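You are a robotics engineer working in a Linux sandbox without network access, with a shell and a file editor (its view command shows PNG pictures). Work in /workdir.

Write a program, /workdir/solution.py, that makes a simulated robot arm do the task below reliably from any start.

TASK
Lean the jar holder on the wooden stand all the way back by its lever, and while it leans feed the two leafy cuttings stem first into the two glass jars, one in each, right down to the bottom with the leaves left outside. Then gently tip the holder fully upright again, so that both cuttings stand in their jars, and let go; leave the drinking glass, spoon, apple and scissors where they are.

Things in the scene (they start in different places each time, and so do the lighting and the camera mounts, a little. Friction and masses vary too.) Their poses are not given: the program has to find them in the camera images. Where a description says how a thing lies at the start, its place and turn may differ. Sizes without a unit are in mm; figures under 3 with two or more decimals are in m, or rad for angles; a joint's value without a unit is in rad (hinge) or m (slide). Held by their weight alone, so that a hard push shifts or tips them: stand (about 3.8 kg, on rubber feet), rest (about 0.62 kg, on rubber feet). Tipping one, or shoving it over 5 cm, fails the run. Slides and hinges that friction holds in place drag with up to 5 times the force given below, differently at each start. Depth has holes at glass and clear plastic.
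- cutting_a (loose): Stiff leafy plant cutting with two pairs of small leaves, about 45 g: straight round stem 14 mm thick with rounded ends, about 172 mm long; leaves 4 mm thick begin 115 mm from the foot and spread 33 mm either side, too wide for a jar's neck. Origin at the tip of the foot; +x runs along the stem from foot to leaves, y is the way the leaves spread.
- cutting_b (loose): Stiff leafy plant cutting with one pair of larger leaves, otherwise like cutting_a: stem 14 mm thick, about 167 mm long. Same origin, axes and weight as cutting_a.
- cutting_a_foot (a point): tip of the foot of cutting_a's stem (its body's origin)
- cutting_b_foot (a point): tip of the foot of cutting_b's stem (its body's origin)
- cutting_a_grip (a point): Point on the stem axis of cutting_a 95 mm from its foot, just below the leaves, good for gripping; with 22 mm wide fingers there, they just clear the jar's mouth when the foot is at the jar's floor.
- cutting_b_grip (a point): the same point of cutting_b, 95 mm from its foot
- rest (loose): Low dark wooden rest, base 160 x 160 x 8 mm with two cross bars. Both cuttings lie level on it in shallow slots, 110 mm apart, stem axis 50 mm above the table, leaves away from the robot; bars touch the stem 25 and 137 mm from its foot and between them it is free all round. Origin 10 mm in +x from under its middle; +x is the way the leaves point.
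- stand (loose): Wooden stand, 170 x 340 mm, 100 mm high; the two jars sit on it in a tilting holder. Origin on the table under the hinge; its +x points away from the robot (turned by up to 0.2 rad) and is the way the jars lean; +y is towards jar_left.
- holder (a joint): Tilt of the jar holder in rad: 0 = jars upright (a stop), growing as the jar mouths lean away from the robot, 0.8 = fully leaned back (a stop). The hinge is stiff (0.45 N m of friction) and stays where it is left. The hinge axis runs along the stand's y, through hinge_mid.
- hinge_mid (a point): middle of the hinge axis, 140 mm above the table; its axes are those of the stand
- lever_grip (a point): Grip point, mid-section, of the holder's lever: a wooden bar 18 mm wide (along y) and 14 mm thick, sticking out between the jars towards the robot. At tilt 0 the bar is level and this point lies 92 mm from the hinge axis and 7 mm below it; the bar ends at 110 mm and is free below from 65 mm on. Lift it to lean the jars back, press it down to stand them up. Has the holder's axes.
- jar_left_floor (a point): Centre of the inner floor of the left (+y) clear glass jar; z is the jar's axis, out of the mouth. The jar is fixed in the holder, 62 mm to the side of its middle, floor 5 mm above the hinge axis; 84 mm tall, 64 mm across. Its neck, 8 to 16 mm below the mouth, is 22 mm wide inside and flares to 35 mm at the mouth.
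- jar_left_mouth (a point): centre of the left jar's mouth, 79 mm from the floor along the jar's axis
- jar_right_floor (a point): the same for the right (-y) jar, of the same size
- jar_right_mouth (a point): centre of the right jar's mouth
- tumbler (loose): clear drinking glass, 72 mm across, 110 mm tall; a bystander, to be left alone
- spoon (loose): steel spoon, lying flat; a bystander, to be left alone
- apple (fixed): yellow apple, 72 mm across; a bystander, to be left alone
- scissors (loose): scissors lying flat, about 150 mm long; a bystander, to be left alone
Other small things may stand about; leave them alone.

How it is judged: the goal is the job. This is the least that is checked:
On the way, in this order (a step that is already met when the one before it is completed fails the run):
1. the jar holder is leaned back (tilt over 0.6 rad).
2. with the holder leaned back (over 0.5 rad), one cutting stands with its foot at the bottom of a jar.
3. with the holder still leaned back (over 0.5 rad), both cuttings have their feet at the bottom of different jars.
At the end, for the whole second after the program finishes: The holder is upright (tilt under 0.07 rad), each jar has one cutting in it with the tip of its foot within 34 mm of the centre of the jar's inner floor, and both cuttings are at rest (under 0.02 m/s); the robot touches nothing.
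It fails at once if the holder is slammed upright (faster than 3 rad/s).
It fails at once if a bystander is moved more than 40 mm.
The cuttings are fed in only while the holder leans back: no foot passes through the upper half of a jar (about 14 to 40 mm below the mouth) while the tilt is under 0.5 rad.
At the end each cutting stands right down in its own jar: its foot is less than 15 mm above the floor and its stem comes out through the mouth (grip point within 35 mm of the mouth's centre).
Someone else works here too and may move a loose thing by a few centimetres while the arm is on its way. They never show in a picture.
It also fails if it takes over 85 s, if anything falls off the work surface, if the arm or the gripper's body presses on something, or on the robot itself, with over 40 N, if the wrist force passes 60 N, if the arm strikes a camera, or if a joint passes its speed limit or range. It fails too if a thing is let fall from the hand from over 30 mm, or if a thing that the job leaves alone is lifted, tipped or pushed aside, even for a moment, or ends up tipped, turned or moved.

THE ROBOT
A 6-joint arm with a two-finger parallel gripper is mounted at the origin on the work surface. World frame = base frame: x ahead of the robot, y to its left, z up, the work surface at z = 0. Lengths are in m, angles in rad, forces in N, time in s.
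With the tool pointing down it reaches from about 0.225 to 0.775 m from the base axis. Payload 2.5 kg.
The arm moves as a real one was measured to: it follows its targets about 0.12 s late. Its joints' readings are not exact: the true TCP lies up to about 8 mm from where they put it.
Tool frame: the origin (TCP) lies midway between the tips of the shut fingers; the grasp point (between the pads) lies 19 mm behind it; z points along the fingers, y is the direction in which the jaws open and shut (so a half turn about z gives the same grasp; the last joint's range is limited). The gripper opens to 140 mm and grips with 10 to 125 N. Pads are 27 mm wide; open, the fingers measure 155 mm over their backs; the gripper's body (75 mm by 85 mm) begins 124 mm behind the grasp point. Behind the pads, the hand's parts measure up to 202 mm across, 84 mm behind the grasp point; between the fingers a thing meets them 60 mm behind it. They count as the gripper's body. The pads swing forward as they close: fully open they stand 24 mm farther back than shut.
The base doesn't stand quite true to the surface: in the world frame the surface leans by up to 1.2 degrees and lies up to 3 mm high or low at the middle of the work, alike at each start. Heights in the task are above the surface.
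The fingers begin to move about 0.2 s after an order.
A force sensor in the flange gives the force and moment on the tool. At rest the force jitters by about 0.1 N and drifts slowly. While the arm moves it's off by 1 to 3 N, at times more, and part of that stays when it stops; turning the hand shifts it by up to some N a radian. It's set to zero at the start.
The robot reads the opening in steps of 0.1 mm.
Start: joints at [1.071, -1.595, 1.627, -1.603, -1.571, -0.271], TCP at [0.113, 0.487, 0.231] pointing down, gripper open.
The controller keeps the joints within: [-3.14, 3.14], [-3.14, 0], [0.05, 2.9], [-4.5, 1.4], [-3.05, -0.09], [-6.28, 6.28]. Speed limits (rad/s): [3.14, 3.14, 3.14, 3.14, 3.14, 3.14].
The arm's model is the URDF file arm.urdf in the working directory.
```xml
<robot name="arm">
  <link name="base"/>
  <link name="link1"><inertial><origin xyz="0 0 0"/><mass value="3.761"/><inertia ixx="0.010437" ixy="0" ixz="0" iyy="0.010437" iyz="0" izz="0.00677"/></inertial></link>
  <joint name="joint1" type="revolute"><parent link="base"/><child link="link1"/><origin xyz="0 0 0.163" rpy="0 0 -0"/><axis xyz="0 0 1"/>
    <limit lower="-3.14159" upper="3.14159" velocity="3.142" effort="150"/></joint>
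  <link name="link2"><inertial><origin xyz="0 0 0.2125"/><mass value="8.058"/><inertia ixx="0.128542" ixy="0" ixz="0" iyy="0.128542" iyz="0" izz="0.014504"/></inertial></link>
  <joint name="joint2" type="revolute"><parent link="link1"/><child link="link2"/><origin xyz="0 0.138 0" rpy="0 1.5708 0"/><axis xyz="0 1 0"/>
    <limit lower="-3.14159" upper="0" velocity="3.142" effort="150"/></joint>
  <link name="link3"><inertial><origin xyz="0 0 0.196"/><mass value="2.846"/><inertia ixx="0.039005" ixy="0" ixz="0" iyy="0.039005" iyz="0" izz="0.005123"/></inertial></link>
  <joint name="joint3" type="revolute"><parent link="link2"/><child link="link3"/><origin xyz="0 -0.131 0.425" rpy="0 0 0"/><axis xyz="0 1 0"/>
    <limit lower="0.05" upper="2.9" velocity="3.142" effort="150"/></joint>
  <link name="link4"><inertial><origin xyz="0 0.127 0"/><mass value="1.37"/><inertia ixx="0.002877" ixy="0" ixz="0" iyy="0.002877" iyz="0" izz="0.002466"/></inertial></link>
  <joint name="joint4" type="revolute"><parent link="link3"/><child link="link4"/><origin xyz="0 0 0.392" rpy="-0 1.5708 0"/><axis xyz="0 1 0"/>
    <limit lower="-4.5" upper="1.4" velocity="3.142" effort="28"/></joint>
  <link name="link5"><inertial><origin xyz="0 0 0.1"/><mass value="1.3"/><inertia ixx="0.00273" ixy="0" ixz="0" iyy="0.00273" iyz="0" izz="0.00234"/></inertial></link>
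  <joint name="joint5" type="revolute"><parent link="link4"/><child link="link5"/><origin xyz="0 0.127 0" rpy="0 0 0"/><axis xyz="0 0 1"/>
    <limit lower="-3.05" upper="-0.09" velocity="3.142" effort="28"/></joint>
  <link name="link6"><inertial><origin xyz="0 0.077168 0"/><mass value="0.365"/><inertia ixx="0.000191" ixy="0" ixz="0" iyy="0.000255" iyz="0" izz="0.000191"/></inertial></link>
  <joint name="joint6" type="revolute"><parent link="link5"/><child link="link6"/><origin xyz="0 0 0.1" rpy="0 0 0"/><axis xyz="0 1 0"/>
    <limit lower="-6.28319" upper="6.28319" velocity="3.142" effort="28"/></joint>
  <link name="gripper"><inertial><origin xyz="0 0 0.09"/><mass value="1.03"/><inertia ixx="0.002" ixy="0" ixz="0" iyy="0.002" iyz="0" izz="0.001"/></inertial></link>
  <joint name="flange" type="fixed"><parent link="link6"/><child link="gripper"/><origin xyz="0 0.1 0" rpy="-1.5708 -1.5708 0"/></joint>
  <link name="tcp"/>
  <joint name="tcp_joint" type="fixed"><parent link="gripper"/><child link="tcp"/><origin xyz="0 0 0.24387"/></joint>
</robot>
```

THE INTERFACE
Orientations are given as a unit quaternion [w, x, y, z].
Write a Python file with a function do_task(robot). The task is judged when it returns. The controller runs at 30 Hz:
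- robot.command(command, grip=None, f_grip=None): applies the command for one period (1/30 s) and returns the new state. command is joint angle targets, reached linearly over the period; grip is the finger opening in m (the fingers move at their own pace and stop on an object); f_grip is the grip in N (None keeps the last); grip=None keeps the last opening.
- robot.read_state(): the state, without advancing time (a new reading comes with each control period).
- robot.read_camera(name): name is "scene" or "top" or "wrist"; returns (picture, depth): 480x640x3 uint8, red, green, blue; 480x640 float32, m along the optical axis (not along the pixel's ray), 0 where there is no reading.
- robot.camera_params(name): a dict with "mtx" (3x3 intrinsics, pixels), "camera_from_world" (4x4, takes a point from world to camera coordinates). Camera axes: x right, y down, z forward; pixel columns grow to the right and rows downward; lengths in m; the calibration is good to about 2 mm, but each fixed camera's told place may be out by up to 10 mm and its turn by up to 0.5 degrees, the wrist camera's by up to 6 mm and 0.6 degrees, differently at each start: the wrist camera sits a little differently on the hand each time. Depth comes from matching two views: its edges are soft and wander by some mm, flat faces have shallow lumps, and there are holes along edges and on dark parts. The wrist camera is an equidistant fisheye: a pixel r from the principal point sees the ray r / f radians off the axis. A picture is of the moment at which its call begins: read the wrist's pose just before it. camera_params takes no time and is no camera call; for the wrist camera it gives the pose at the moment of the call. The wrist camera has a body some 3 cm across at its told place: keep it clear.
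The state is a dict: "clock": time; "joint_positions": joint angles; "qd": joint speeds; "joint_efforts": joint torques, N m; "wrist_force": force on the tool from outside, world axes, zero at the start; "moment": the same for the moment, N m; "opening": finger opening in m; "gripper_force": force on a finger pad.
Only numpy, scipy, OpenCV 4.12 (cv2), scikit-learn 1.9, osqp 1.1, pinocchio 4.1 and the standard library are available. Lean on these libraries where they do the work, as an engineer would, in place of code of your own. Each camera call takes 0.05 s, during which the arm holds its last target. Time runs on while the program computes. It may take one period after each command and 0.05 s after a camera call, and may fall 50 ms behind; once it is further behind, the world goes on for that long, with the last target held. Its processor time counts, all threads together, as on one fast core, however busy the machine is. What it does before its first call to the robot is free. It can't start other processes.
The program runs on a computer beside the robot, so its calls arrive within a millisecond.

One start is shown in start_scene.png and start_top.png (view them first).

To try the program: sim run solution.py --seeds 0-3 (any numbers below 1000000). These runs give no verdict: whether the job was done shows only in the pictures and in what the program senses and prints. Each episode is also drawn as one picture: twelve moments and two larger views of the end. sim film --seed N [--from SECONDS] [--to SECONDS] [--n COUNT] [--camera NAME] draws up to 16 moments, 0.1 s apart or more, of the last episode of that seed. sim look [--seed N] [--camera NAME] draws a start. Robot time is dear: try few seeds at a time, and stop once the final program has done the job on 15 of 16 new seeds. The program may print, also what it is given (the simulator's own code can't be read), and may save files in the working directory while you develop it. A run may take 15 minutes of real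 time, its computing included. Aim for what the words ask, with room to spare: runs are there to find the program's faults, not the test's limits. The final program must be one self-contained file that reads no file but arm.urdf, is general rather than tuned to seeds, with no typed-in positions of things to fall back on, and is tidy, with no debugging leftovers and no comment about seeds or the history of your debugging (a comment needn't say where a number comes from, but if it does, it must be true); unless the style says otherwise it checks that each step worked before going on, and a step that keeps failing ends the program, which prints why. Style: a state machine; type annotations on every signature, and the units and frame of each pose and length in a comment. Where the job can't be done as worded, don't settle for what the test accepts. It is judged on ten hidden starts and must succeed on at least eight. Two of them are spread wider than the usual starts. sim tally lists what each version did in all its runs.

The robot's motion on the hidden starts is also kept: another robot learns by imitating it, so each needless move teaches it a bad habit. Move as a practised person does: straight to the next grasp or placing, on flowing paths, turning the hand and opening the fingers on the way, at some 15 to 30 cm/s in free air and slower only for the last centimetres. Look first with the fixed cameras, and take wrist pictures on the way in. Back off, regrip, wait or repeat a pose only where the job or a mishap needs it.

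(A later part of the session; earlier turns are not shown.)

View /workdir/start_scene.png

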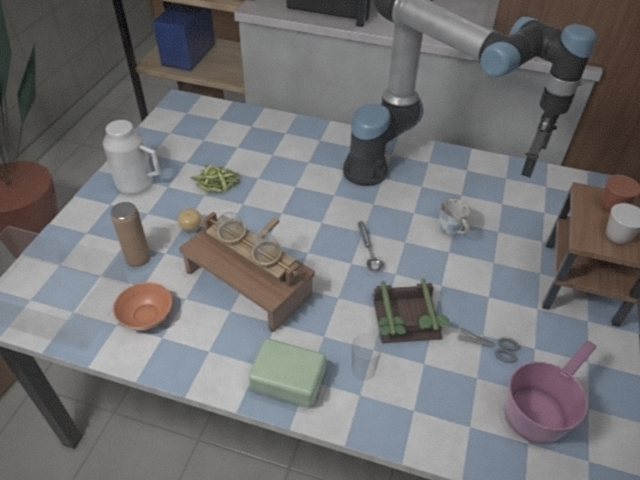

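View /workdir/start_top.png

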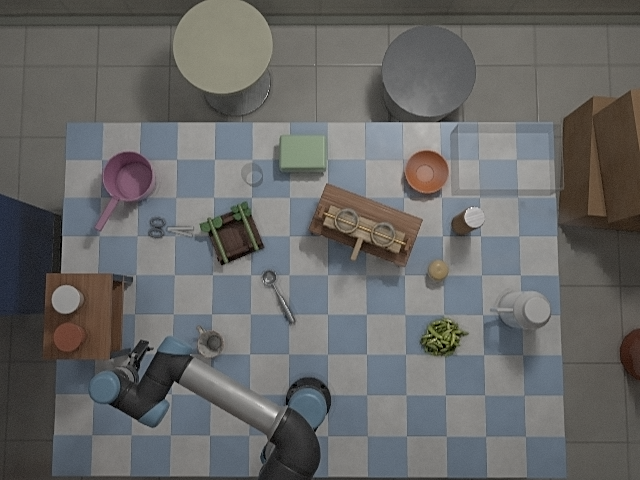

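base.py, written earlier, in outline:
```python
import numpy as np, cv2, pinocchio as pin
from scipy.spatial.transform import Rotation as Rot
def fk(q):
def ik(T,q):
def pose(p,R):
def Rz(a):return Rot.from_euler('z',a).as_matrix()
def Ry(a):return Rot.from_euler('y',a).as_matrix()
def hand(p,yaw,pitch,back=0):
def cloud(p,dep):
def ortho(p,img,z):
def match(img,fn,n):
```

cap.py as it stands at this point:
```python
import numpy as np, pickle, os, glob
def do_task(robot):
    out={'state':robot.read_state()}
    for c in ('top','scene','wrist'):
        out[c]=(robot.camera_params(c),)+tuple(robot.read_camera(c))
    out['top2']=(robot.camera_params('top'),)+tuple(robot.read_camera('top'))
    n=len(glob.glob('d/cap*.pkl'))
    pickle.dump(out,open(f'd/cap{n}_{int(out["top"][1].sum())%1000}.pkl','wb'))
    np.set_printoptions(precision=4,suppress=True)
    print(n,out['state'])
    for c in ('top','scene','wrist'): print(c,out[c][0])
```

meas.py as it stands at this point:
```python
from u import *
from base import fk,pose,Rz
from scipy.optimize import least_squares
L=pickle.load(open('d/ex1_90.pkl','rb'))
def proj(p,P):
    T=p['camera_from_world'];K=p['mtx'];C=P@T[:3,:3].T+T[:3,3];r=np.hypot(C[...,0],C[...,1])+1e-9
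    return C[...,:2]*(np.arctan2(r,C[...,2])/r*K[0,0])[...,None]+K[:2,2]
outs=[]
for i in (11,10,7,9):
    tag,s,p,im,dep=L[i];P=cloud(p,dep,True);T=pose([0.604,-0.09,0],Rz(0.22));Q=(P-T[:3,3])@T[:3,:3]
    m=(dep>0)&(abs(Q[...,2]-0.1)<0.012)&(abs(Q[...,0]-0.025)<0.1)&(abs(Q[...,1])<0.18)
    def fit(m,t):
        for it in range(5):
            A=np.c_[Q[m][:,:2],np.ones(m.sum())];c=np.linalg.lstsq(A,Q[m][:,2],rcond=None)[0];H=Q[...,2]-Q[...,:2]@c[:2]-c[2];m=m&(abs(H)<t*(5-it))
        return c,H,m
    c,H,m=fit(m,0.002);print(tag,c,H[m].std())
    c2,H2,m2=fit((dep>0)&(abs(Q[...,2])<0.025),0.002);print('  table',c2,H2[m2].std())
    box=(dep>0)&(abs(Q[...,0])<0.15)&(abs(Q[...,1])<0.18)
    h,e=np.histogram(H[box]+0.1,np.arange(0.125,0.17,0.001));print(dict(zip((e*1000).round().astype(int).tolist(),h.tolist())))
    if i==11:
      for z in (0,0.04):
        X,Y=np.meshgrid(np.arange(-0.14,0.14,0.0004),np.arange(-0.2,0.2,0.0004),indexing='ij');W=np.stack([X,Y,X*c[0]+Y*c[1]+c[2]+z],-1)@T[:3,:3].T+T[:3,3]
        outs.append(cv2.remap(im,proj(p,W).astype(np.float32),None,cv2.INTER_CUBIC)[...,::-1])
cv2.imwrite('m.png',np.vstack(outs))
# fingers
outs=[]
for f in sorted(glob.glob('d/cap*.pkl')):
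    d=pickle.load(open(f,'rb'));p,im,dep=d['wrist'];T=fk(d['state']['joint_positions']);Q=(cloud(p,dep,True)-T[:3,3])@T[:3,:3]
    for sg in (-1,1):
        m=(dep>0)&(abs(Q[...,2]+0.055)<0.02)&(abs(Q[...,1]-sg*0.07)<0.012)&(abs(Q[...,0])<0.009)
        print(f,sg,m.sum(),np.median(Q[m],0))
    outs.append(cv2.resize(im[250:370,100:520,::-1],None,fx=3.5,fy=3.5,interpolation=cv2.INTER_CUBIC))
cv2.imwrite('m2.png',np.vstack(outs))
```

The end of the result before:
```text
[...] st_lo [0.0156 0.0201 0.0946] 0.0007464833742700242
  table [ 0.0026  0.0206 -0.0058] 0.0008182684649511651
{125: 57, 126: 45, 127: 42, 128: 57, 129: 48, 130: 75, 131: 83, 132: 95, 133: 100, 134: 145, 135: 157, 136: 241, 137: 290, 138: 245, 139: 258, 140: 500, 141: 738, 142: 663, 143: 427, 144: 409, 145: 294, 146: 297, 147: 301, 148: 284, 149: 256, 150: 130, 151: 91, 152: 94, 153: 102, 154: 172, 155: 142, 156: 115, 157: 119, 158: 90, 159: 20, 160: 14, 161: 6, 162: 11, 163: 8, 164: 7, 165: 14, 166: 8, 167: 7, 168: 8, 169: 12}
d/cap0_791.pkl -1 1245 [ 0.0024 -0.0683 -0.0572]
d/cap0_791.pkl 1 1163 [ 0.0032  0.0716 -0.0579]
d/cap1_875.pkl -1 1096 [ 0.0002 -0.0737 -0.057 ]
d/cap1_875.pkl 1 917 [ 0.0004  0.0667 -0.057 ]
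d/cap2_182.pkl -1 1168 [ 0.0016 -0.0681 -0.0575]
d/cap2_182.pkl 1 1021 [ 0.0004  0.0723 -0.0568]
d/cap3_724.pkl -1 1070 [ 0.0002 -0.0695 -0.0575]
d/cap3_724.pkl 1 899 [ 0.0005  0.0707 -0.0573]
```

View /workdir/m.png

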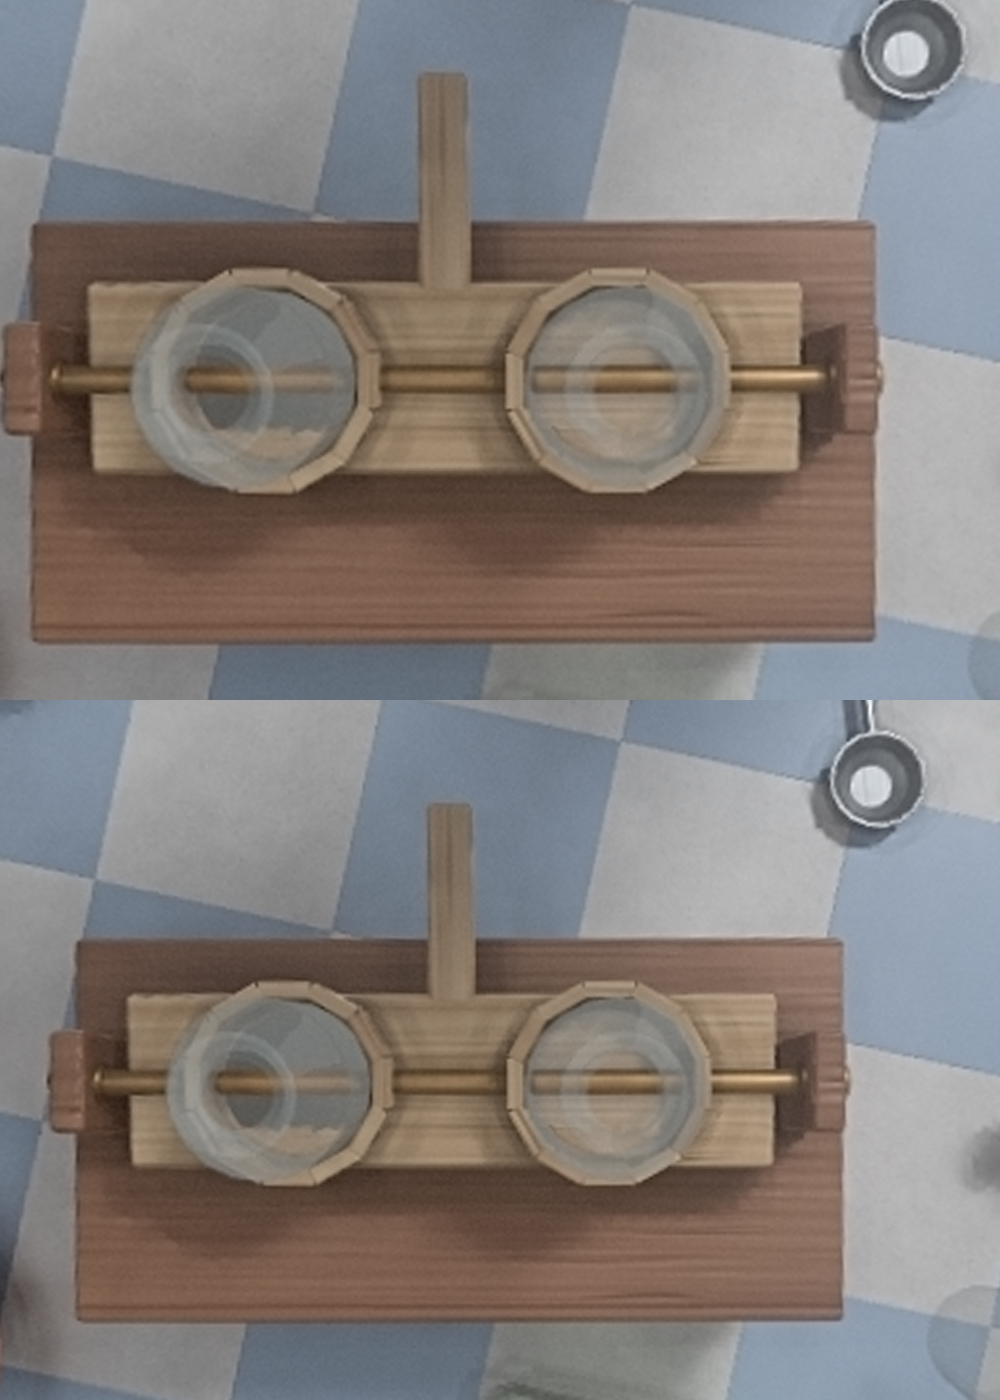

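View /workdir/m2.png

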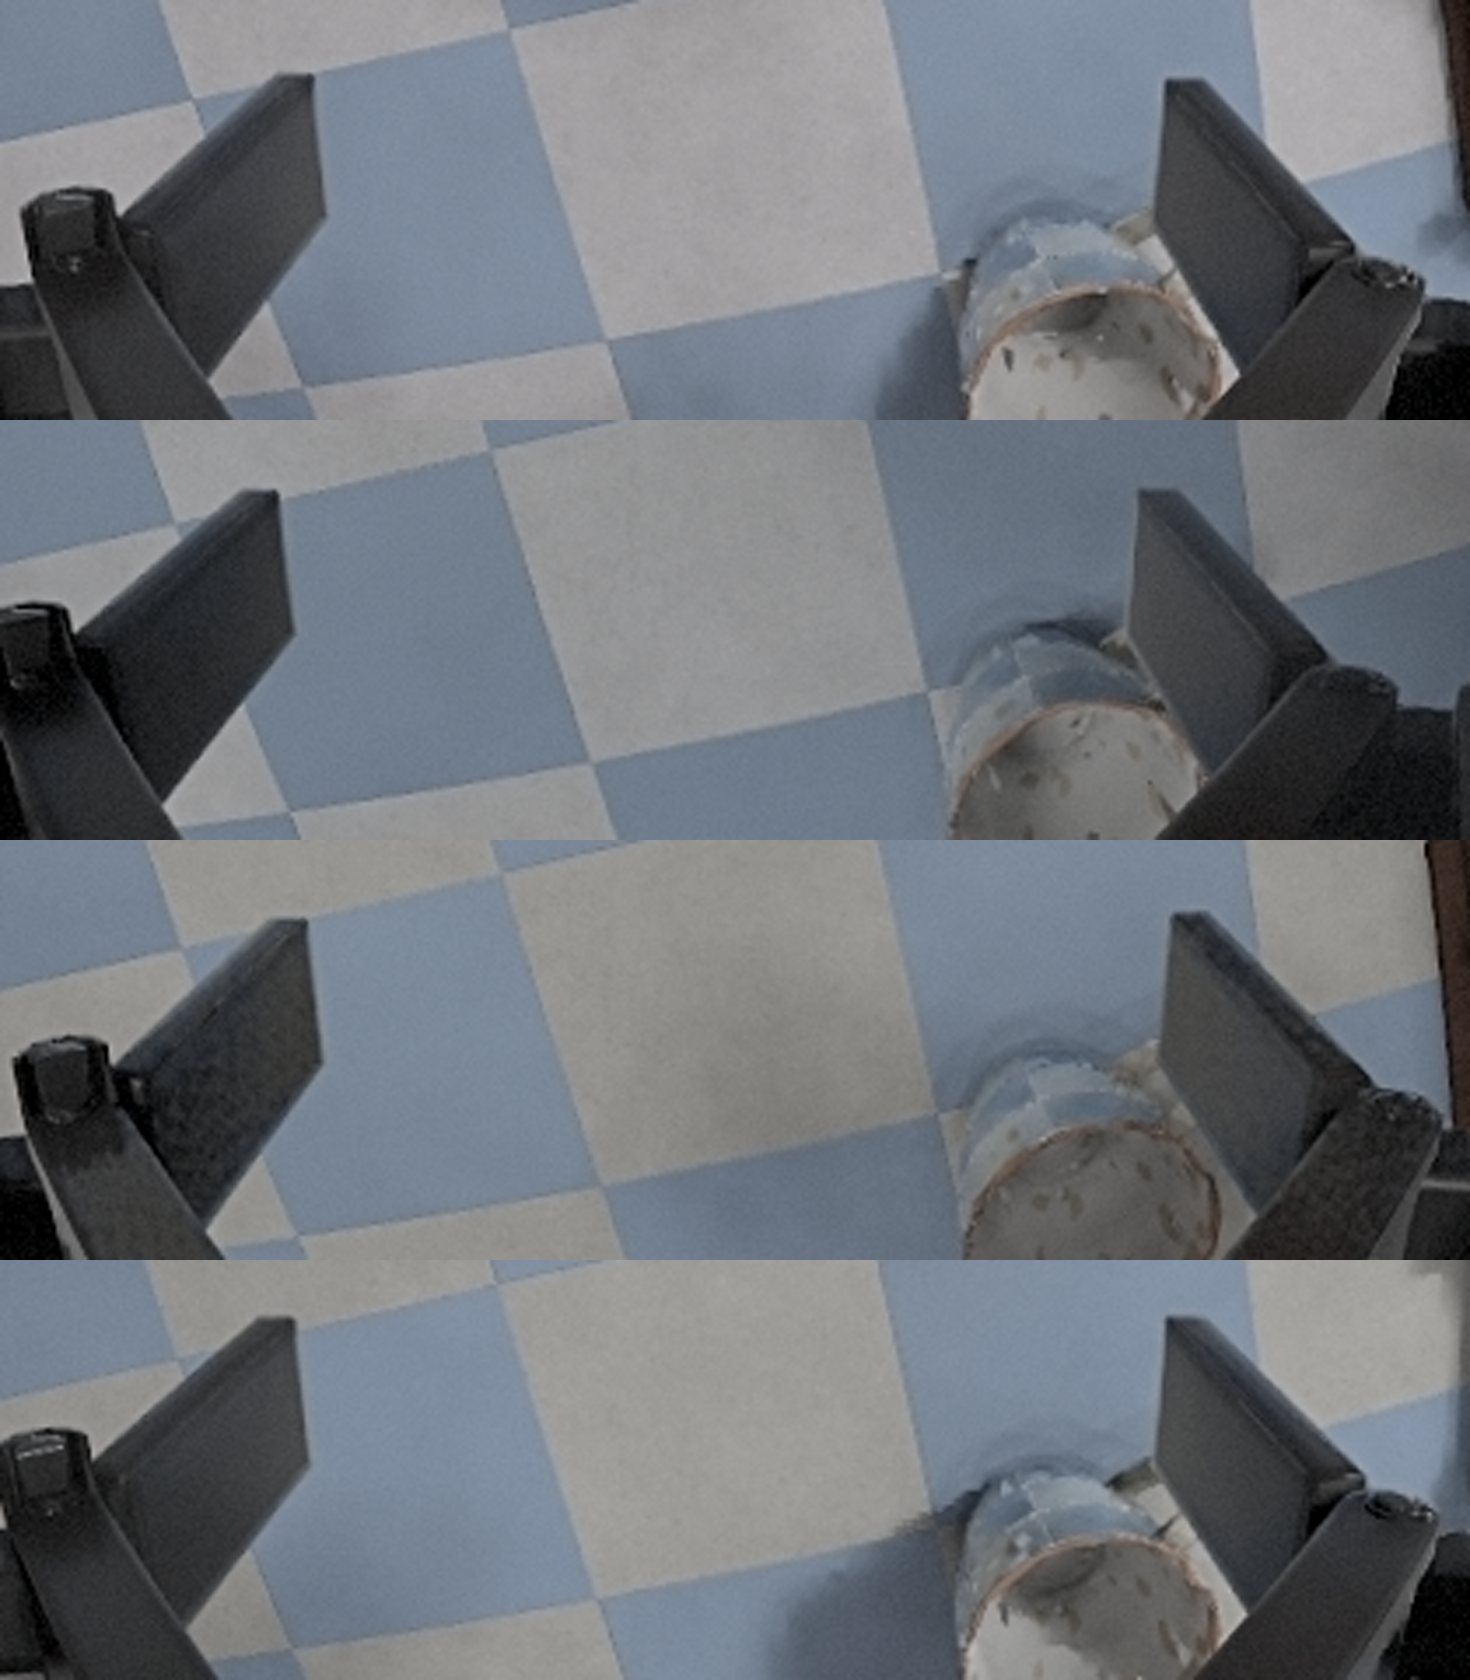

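```bash
cd /workdir; cat > p1.py <<'E'
"""Lean the jar holder back, feed a cutting into each jar, and stand the holder up again.

Units are m, rad, s and N. A Pose is a 4x4 transform; unless a comment says otherwise,
poses and points are in the world (robot base) frame. The other frames are:
  hand     axes of the tool, origin at the grasp point; the wrist camera is on its +x side
  stand    origin on the table under the hinge, +x the way the jars lean, +z up
  holder   origin in the middle of the hinge, +z along the jars, lever along -x
  cutting  origin at the tip of the foot, +x along the stem, +z up as it lies on the rest
"""
from __future__ import annotations

from collections import Counter
from dataclasses import dataclass
from enum import Enum, auto
from typing import Any, Callable, Iterator, Sequence

import cv2
import numpy as np
import pinocchio as pin
from scipy.interpolate import BSpline
from scipy.ndimage import gaussian_filter1d, minimum_filter1d
from scipy.optimize import least_squares

Array = np.ndarray
Pose = np.ndarray

cv2.setNumThreads(1)
X, Y, Z = np.eye(3)

# Robot
PERIOD = 1 / 30            # s
GRASP_BEHIND_TCP = 0.019   # m, along the tool's z
PAD_HALF_WIDTH = 0.0135    # m, along the hand's x
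OPEN_PAD_TIP = -0.005      # m, hand z of the pads' tips when fully open

# Stand and holder
SLAB_NEAR, SLAB_FAR = -0.064, 0.104   # m, stand x of the top board's edges
SLAB_SIDE = 0.169                     # m, stand |y| of its ends
SLAB_UNDER, SLAB_TOP = 0.084, 0.100   # m, stand z of its faces
HINGE_HEIGHT = 0.140                  # m, stand z
FULL_TILT = 0.8                       # rad
LEVER_GRIP = np.array([-0.092, 0.0, -0.007])   # m, holder frame
LEVER_WIDTH = 0.018                   # m
JAR_SIDE = 0.062                      # m, holder |y| of the jars' axes
JAR_FLOOR = 0.005                     # m, holder z
JAR_DEPTH = 0.079                     # m, from floor to mouth

# Cuttings
STEM_RADIUS = 0.007     # m
STEM_HEIGHT = 0.050     # m, axis above the table on the rest
STEM_SPACING = 0.110    # m, between the two on the rest
STEM_GRIP = 0.098       # m, cutting x: the pads clear both the leaves and the jar's mouth


class StepFailed(Exception):
    """A step did not work; the message says why."""


# ---------------------------------------------------------------- geometry

def pose(position: Sequence[float] = (0, 0, 0), turn: Sequence[float] = (0, 0, 0)) -> Pose:
    """Pose from a position (m) and a rotation vector (rad), both in the parent frame."""
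    result = np.eye(4)
    result[:3, :3] = pin.exp3(np.asarray(turn, float))
    result[:3, 3] = position
    return result


def apply(frame: Pose, points: Array | Sequence[float]) -> Array:
    """Points (m) given in `frame`, expressed in its parent."""
    return np.asarray(points) @ frame[:3, :3].T + frame[:3, 3]


def inverse(frame: Pose) -> Pose:
    return np.linalg.inv(frame)


def unit(vectors: Array) -> Array:
    return vectors / np.linalg.norm(vectors, axis=-1, keepdims=True)


def ease(share: Array | float) -> Array:
    """Smooth step from 0 to 1."""
    share = np.clip(share, 0.0, 1.0)
    return share * share * (3 - 2 * share)


def grid(xs: Array, ys: Array, z: float) -> Array:
    """Points (m) of a level grid; rows follow ys and columns xs."""
    x, y = np.meshgrid(xs, ys)
    return np.stack([x, y, np.full_like(x, z)], -1)


def holder_pose(stand: Pose, tilt: float) -> Pose:
    return stand @ pose(HINGE_HEIGHT * Z, tilt * Y)


# ---------------------------------------------------------------- pictures

@dataclass
class View:
    """One colour and depth picture with its camera."""
    colour: Array
    depth: Array      # m, along the optical axis
    intrinsics: Array
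    camera: Pose
    fisheye: bool

    def project(self, points: Array) -> Array:
        """Pixels of points (m)."""
        local = apply(inverse(self.camera), points)
        radius = np.hypot(local[..., 0], local[..., 1]) + 1e-9
        scale = np.arctan2(radius, local[..., 2]) / radius if self.fisheye else 1 / local[..., 2]
        return local[..., :2] * (scale * self.intrinsics[0, 0])[..., None] + self.intrinsics[:2, 2]

    def sample(self, image: Array, points: Array, method: int = cv2.INTER_LINEAR) -> Array:
        """Values of `image` at a 2-D array of points (m); 0 outside the picture."""
        return cv2.remap(image, self.project(points).astype(np.float32), None, method)

    def surface(self, points: Array) -> Array:
        """Where the rays through `points` meet the measured surface (m); NaN at holes."""
        depth = self.sample(self.depth, points, cv2.INTER_NEAREST)
        rays = points - self.camera[:3, 3]
        scale = np.where(depth > 0, depth, np.nan) / (rays @ self.camera[:3, 2])
        return self.camera[:3, 3] + rays * scale[..., None]

    def greenness(self, points: Array) -> Array:
        """How far green exceeds red and blue, as a share of green."""
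        red, green, blue = np.moveaxis(self.sample(self.colour, points).astype(np.float32), -1, 0)
        return (green - np.maximum(red, blue)) / (green + 15)


def find_table(view: View) -> Pose:
    """The table's frame: the world frame, raised and leaned to lie in the surface."""
    points = view.surface(grid(np.arange(0.0, 0.8, 0.015), np.arange(-0.6, 0.6, 0.015), 0.0)).reshape(-1, 3)
    terms = np.c_[points[:, :2], np.ones(len(points))]
    plane = np.zeros(3)
    for band in (0.025, 0.012, 0.006, 0.004):
        flat = np.abs(points[:, 2] - terms @ plane) < band
        if flat.sum() < 200:
            raise StepFailed("the table is not in view")
        plane = np.linalg.lstsq(terms[flat], points[flat, 2], rcond=None)[0]
    return pose(plane[2] * Z, (plane[1], -plane[0], 0))


def match_from_above(view: View, table: Pose, evidence: Callable[[Array], Array], height: float,
                     shape: Callable[[Array, Array], Array], radius: float) -> tuple[Pose, float]:
    """Best pose on the table, and its score up to 1, for a template at `height` (m).

    `evidence` rates points from 0 to 1; `shape` weighs (x, y) in the thing's frame within `radius` (m).
    """
    cell = 0.005
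    xs, ys = np.arange(0.1, 0.95, cell), np.arange(-0.65, 0.7, cell)
    image = evidence(apply(table, grid(xs, ys, height))).astype(np.float32)
    half = round(radius / cell)
    x, y = np.meshgrid(*2 * [cell * np.arange(-half, half + 1)])
    found = []
    for yaw in np.arange(-0.9, 0.91, 0.075):
        template = shape(x * np.cos(yaw) + y * np.sin(yaw), y * np.cos(yaw) - x * np.sin(yaw)).astype(np.float32)
        _, score, _, (column, row) = cv2.minMaxLoc(cv2.matchTemplate(image, template, cv2.TM_CCORR))
        found.append((table @ pose((xs[column + half], ys[row + half], 0), yaw * Z), score / template.clip(0).sum()))
    return max(found, key=lambda match: match[1])


def spot_stand(view: View, table: Pose) -> Pose:
    """Rough stand pose from the top camera: a raised board with lower ground all round."""
    def raised(points: Array) -> Array:
        height = apply(inverse(table), view.surface(points))[..., 2]
        return np.where(np.isnan(height), 0.5, (height > 0.06) & (height < 0.2))

    def board(x: Array, y: Array) -> Array:
        outside = np.maximum(np.maximum(SLAB_NEAR - x, x - SLAB_FAR), np.abs(y) - SLAB_SIDE)
        return 2.0 * (outside < 0) - (outside < 0.025)

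    stand, score = match_from_above(view, table, raised, SLAB_TOP, board, 0.22)
    if score < 0.6:
        raise StepFailed("the top camera does not show the stand")
    return stand


def spot_cuttings(view: View, table: Pose) -> list[Pose]:
    """Rough poses of the right and left cutting from the top camera: two green lines, none between."""
    def green(points: Array) -> Array:
        return np.clip(view.greenness(points) / 0.12, 0, 1)

    def stems(x: Array, y: Array) -> Array:
        lines = (np.abs(x) < 0.085) & (np.abs(np.abs(y) - STEM_SPACING / 2) < 0.008)
        return lines - 0.5 * ((np.abs(x + 0.03) < 0.055) & (np.abs(y) < 0.035))

    middle, score = match_from_above(view, table, green, STEM_HEIGHT, stems, 0.12)
    if score < 0.3:
        raise StepFailed("the top camera does not show the cuttings")
    return [middle @ pose((-0.085, side * STEM_SPACING / 2, STEM_HEIGHT)) for side in (-1, 1)]


def edge(start: Sequence[float], end: Sequence[float], outward: Array, count: int) -> Array:
    """Samples of a straight edge of a model, each as (point in m, direction, outward direction)."""
    points = np.linspace(start, end, count)
    return np.stack(np.broadcast_arrays(points, unit(points[-1] - points[0]), outward), 1)


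def trace_outline(view: View, frame: Pose, edges: Array, reach: int, gap: float) -> tuple[Array, Array]:
    """Which samples of a model at `frame` show an outline within `reach` pixels, and the rays to it.

    Depth picks the place where the model's face ends and the ground behind it lies more than
    `gap` (m) farther; the sharpest change of colour there gives the exact position.
    """
    margin = 7   # pixels, wider than the blur of a depth edge
    eye = view.camera[:3, 3]
    points, outward = apply(frame, edges[:, 0]), edges[:, 2] @ frame[:3, :3].T
    per_pixel = 1e-3 / np.linalg.norm(view.project(points + 1e-3 * outward) - view.project(points), axis=1)
    step = outward * per_pixel[:, None]
    lines = points[:, None] + step[:, None] * np.arange(-reach - margin, reach + margin + 1)[:, None]
    behind = np.linalg.norm(view.surface(lines) - eye, axis=-1) - np.linalg.norm(lines - eye, axis=-1)
    ends = (np.abs(behind[:, :-2 * margin]) < gap / 2) & (behind[:, 2 * margin:] > gap)
    colours = view.sample(view.colour, lines).astype(np.float32)
    change = np.linalg.norm(gaussian_filter1d(colours, 0.8, axis=1, order=1), axis=-1)
    rows = np.arange(len(edges))
    best = np.argmax(change[:, margin:-margin] * ends, axis=1)
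    before, peak, after = (change[rows, best + margin + shift] for shift in (-1, 0, 1))
    seen = ends[rows, best] & (peak > 4) & (peak >= np.maximum(before, after))
    fraction = 0.5 * (after - before) / np.maximum(2 * peak - before - after, 1e-6)
    hits = lines[rows, best + margin] + step * fraction[:, None]
    return seen, unit(hits[seen] - eye)


def outline_misses(frame: Pose, edges: Array, eye: Array, rays: Array) -> Array:
    """Signed distances (m) between the rays from `eye` and the edges of a model at `frame`."""
    across = unit(np.cross(rays, edges[:, 1] @ frame[:3, :3].T))
    return np.sum((apply(frame, edges[:, 0]) - eye) * across, axis=1)


def calibrate_wrist(view: View, hand: Pose, opening: float) -> Pose:
    """Correction to the wrist camera's told pose, in its own frame, from the fully open pads."""
    parts = []
    for y in (-opening / 2, opening / 2):
        parts.append(edge((-0.011, y, OPEN_PAD_TIP), (0.011, y, OPEN_PAD_TIP), Z, 16))
        parts.append(edge((-PAD_HALF_WIDTH, y, OPEN_PAD_TIP - 0.004), (-PAD_HALF_WIDTH, y, OPEN_PAD_TIP - 0.03), -X, 16))
    edges = np.concatenate(parts)
    shift, eye = np.zeros(4), view.camera[:3, 3]

    def pads(change: Array) -> Pose:
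        return hand @ pose(change[:3], change[3] * Z)

    for reach in (18, 8, 4):
        seen, rays = trace_outline(view, pads(shift), edges, reach, 0.08)
        fit = least_squares(lambda s: np.r_[outline_misses(pads(s), edges[seen], eye, rays), 0.05 * s],
                            shift, loss="soft_l1", f_scale=3e-4)
        shift = fit.x
    if np.sum(np.abs(fit.fun[:-4]) < 6e-4) < len(edges) / 2:
        raise StepFailed("the wrist camera does not show the finger pads")
    return inverse(view.camera) @ hand @ inverse(pads(shift)) @ view.camera


def locate_stand(view: View, guess: Pose) -> Pose | None:
    """Stand pose from the outline of its top board in a wrist picture; None if too little shows."""
    stand, eye = guess, view.camera[:3, 3]
    top = grid(np.linspace(SLAB_NEAR, SLAB_FAR, 24)[1:-1], np.linspace(-SLAB_SIDE, SLAB_SIDE, 44)[1:-1], SLAB_TOP)
    for reach, band in ((60, 0.018), (14, 0.005), (5, 0.003)):
        rise = apply(inverse(stand), view.surface(apply(stand, top)))[..., 2] - SLAB_TOP
        rise = rise[np.abs(rise) < band]
        if len(rise) < 30:
            return None
        stand = stand @ pose(np.median(rise) * Z)
        local_eye = apply(inverse(stand), eye)
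        near_z = SLAB_UNDER if local_eye[0] < SLAB_NEAR else SLAB_TOP
        far_z = SLAB_UNDER if local_eye[0] > SLAB_FAR else SLAB_TOP
        parts = [edge((SLAB_NEAR, -0.14, near_z), (SLAB_NEAR, 0.14, near_z), -X, 50),
                 edge((SLAB_FAR, -0.14, far_z), (SLAB_FAR, 0.14, far_z), X, 50)]
        for side in (-1, 1):
            if side * local_eye[1] < SLAB_SIDE:   # from outside, the leg hides the outline
                y = side * SLAB_SIDE
                parts.append(edge((SLAB_NEAR + 0.004, y, SLAB_TOP), (SLAB_FAR - 0.004, y, SLAB_TOP), side * Y, 60))
        edges = np.concatenate(parts)
        seen, rays = trace_outline(view, stand, edges, reach, 0.025)
        edges = edges[seen]
        if len(edges) < 20:
            return None
        fit = least_squares(
            lambda s: np.r_[outline_misses(stand @ pose((s[0], s[1], 0), s[2] * Z), edges, eye, rays), 0.01 * s],
            np.zeros(3), loss="soft_l1", f_scale=1e-3, x_scale=(0.01, 0.01, 0.1), xtol=1e-3, max_nfev=15)
        stand = stand @ pose((fit.x[0], fit.x[1], 0), fit.x[2] * Z)
    along_long, along_ends = np.abs(edges[np.abs(fit.fun[:-3]) < 0.0015, 2, :2]).sum(0)
    return stand if along_long >= 16 and along_ends >= 8 else None


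def measure_tilt(view: View, stand: Pose) -> float | None:
    """Holder tilt (rad) at which the lever's top face best matches a wrist picture's depth."""
    face = grid(np.linspace(-0.102, -0.045, 20), np.linspace(-0.003, 0.003, 3), 0.0)
    tilts = np.arange(-0.05, FULL_TILT + 0.1, 0.025)
    points = np.concatenate([apply(holder_pose(stand, tilt), face) for tilt in tilts])
    local = apply(inverse(holder_pose(stand, 0.0)), view.surface(points)).reshape(len(tilts), -1, 3)
    angles = np.arctan2(local[..., 2], -local[..., 0])
    agree = np.abs(angles - tilts[:, None]) < 0.035
    best = np.argmax(agree.sum(1))
    return float(np.median(angles[best, agree[best]])) if agree[best].sum() >= 20 else None


def locate_cutting(view: View, guess: Pose, reach: float, length: float) -> Pose | None:
    """Pose of the stem nearest to `guess`, within `reach` (m), from `length` (m) of its foot end."""
    cell = 0.001
    area = grid(np.arange(-reach, length + reach, cell), np.arange(-reach, reach, cell), 0.0)
    count, labels, stats, _ = cv2.connectedComponentsWithStats((view.greenness(apply(guess, area)) > 0.09).astype(np.uint8))
    found = []
    for label in np.flatnonzero(stats[1:, cv2.CC_STAT_AREA] > 400) + 1:
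        stem = fit_stem(view, guess, area[labels == label], length)
        if stem is not None:
            found.append(stem)
    return min(found, key=lambda stem: np.linalg.norm(stem[:3, 3] - guess[:3, 3]), default=None)


def fit_stem(view: View, frame: Pose, blob: Array, length: float) -> Pose | None:
    """Cutting pose from a green blob (points in m, in the xy plane of `frame`); None if it is no stem."""
    eye = apply(inverse(frame), view.camera[:3, 3])
    along = X
    for _ in range(3):
        distance = blob @ along
        distance -= distance.min()
        shaft = blob[(distance > 0.012) & (distance < length)]
        if len(shaft) < 300:
            return None
        middle = shaft.mean(0)
        spread, axes = np.linalg.eigh(np.cov(shaft.T))
        along = axes[:, 2] * np.sign(axes[0, 2])
    width, extent = np.sqrt(12 * spread[1:])
    if not (0.010 < width < 0.020 and extent > 0.7 * (length - 0.012)):
        return None
    # Depth along the middle of the outline gives the height of the axis, and slides it along the rays.
    spine = middle + np.linspace(-0.45, 0.45, 40)[None, :, None] * extent * along
    skin = apply(inverse(frame), view.surface(apply(frame, spine)))[0]
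    skin = skin[np.abs(skin[:, 2]) < 0.035]
    if len(skin) < 20:
        return None
    sight = unit(middle - eye)
    axis = skin + STEM_RADIUS * sight / np.linalg.norm(np.cross(sight, along))
    fitted = cv2.fitLine(axis.astype(np.float32), cv2.DIST_L1, 0, 1e-4, 1e-4).ravel().astype(float)
    direction = fitted[:3] * np.sign(fitted[0])
    end = middle + along * (np.partition((blob - middle) @ along, 2)[2] - 0.0005)
    ball = end + along * STEM_RADIUS / np.linalg.norm(np.cross(unit(end - eye), along))
    reach = np.linalg.lstsq(np.c_[direction, eye - ball], eye - fitted[3:], rcond=None)[0][0]
    stem = pose(fitted[3:] + (reach - STEM_RADIUS) * direction)
    side = unit(np.cross(Z, direction))
    stem[:3, :3] = np.c_[direction, side, np.cross(direction, side)]
    return frame @ stem
E
cat > t1.py <<'E'
from p1 import *
import pickle,glob,time
from base import fk
np.set_printoptions(precision=4,suppress=True,linewidth=160)
def V(p,im,dep,fish=True,c=np.eye(4)): return View(im,dep,p['mtx'],inverse(p['camera_from_world'])@c,fish)
def sh(T): return np.r_[T[:3,3],pin.log3(T[:3,:3])] if T is not None else None
H=lambda s:fk(s['joint_positions'])@pose(-0.019*Z)
for f in sorted(glob.glob('d/cap*.pkl')):
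    d=pickle.load(open(f,'rb'));t=time.time();c=calibrate_wrist(V(*d['wrist']),H(d['state']),0.14);t1=time.time()
    v=V(*d['wrist']);h=H(d['state']);print('pads',sh(inverse(h)@v.camera@inverse(c)@inverse(v.camera)@h))
    tb=find_table(V(*d['wrist'],c=c));top=V(*d['top'],fish=False);tt=find_table(top)
    print(sh(c),sh(tb),sh(tt),'\n  ',sh(spot_stand(top,tt)),sh(spot_cuttings(top,tt)[0]),t1-t,time.time()-t1)
    if 'cap1' in f: keep=c,tb,spot_stand(top,tb),spot_cuttings(top,tb)
c,tb,st,cu=keep
for tag,s,p,im,dep in pickle.load(open('d/ex1_90.pkl','rb')):
    v=V(p,im,dep,c=c);t=time.time();S=locate_stand(v,st);t1=time.time();C=locate_cutting(v,cu[0],0.09,0.09);t2=time.time()
    print(tag.ljust(10),sh(S),S is not None and measure_tilt(v,S),sh(C),round(t1-t,3),round(t2-t1,3), C is not None and apply(inverse(find_table(v))@C,[0.05,0,0])[2])
E
python3 t1.py
```

```text
pads [-0.0038  0.0017  0.0001 -0.     -0.      0.0062]
[-0.0022 -0.0037 -0.001   0.      0.0014 -0.006 ] [-0.     -0.     -0.0027  0.0086 -0.0014  0.    ] [ 0.      0.      0.0103  0.017  -0.0025  0.    ] 
   [ 0.605  -0.17    0.009   0.017  -0.0025 -0.    ] [ 0.3699  0.3241  0.0668  0.017  -0.0025 -0.    ] 0.020421743392944336 0.07584786415100098
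pads [-0.0025 -0.0035 -0.002  -0.     -0.      0.004 ]
[ 0.0032 -0.003   0.0013  0.      0.0009 -0.0039] [-0.     -0.     -0.002   0.0069  0.0062 -0.    ] [ 0.      0.      0.0041  0.0232 -0.0007  0.    ] 
   [ 0.61   -0.085   0.0026  0.023  -0.0033  0.225 ] [ 0.4175  0.2763  0.0608  0.0231  0.0028 -0.3   ] 0.024522781372070312 0.06900668144226074
pads [-0.0028  0.0018 -0.0025  0.     -0.     -0.0072]
[-0.0012 -0.0033  0.0018 -0.     -0.0016  0.007 ] [-0.     -0.     -0.0025  0.0089  0.0117  0.    ] [0.     0.     0.0011 0.0152 0.0001 0.    ] 
   [ 0.56   -0.215  -0.0023  0.0151  0.0024 -0.3   ] [ 0.36    0.2542  0.0549  0.0152  0.0001 -0.    ] 0.015803098678588867 0.05927705764770508
pads [ 0.0007  0.0004 -0.0037 -0.     -0.     -0.0027]
[-0.0002 -0.0001  0.0038 -0.     -0.0006  0.0026] [-0.     -0.     -0.002   0.0069  0.0086 -0.    ] [ 0.      0.      0.0061  0.009  -0.0026 -0.    ] 
   [ 0.57   -0.1     0.0067  0.0091 -0.0022 -0.075 ] [ 0.371   0.2811  0.0596  0.0091 -0.0022 -0.075 ] 0.018759727478027344 0.06037759780883789
start      None False [ 0.4272  0.2527  0.0474  0.0059  0.0055 -0.2413] 0.008 0.009 0.050403960576756446
rest_hi    None False [ 0.4246  0.2531  0.0465  0.0041 -0.0099 -0.2349] 0.016 0.008 0.049882187653153005
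rest_lo_mv None False [ 0.4237  0.2534  0.0481  0.0072  0.0165 -0.2366] 0.007 0.01 0.050217447360334164
rest_lo    None False [ 0.4228  0.254   0.048   0.0066  0.0114 -0.2378] 0.007 0.007 0.050102780812943434
rest_up    None False [ 0.4256  0.2538  0.0473  0.0064  0.0097 -0.2439] 0.007 0.009 0.05001594029971116
st_hi_mv   None False [ 0.4244  0.2558  0.0467  0.0065  0.0109 -0.2491] 0.022 0.01 0.049763609951684364
st_hi_mv   None False [ 0.4256  0.2573  0.0481  0.0067  0.0126 -0.2588] 0.027 0.011 0.05072351510917623
st_hi      None False [ 0.4258  0.2575  0.0497  0.0081  0.0237 -0.2435] 0.023 0.007 0.050314365933907305
st_lo_mv   [ 0.6113 -0.0999 -0.0091  0.0076  0.0054  0.2363] 0.0823013422963286 [ 0.4252  0.2588  0.0489  0.0072  0.0158 -0.2583] 0.022 0.007 0.05017620861212162
st_lo      [ 0.6135 -0.0998 -0.0087  0.0075  0.0054  0.214 ] 0.0777490516962038 [ 0.4234  0.2589  0.0498  0.0089  0.03   -0.2486] 0.022 0.008 0.05026626302471184
st_top     None False [ 0.4253  0.2561  0.0494  0.0092  0.0323 -0.2428] 0.025 0.007 0.049997962341985475
st_top2    [ 0.617  -0.1019 -0.0086  0.0075  0.0054  0.2258] 0.07224764195305804 None 0.026 0.007 False
st_top3    [ 0.6177 -0.1026 -0.0085  0.0075  0.0054  0.2235] None None 0.024 0.006 False
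```

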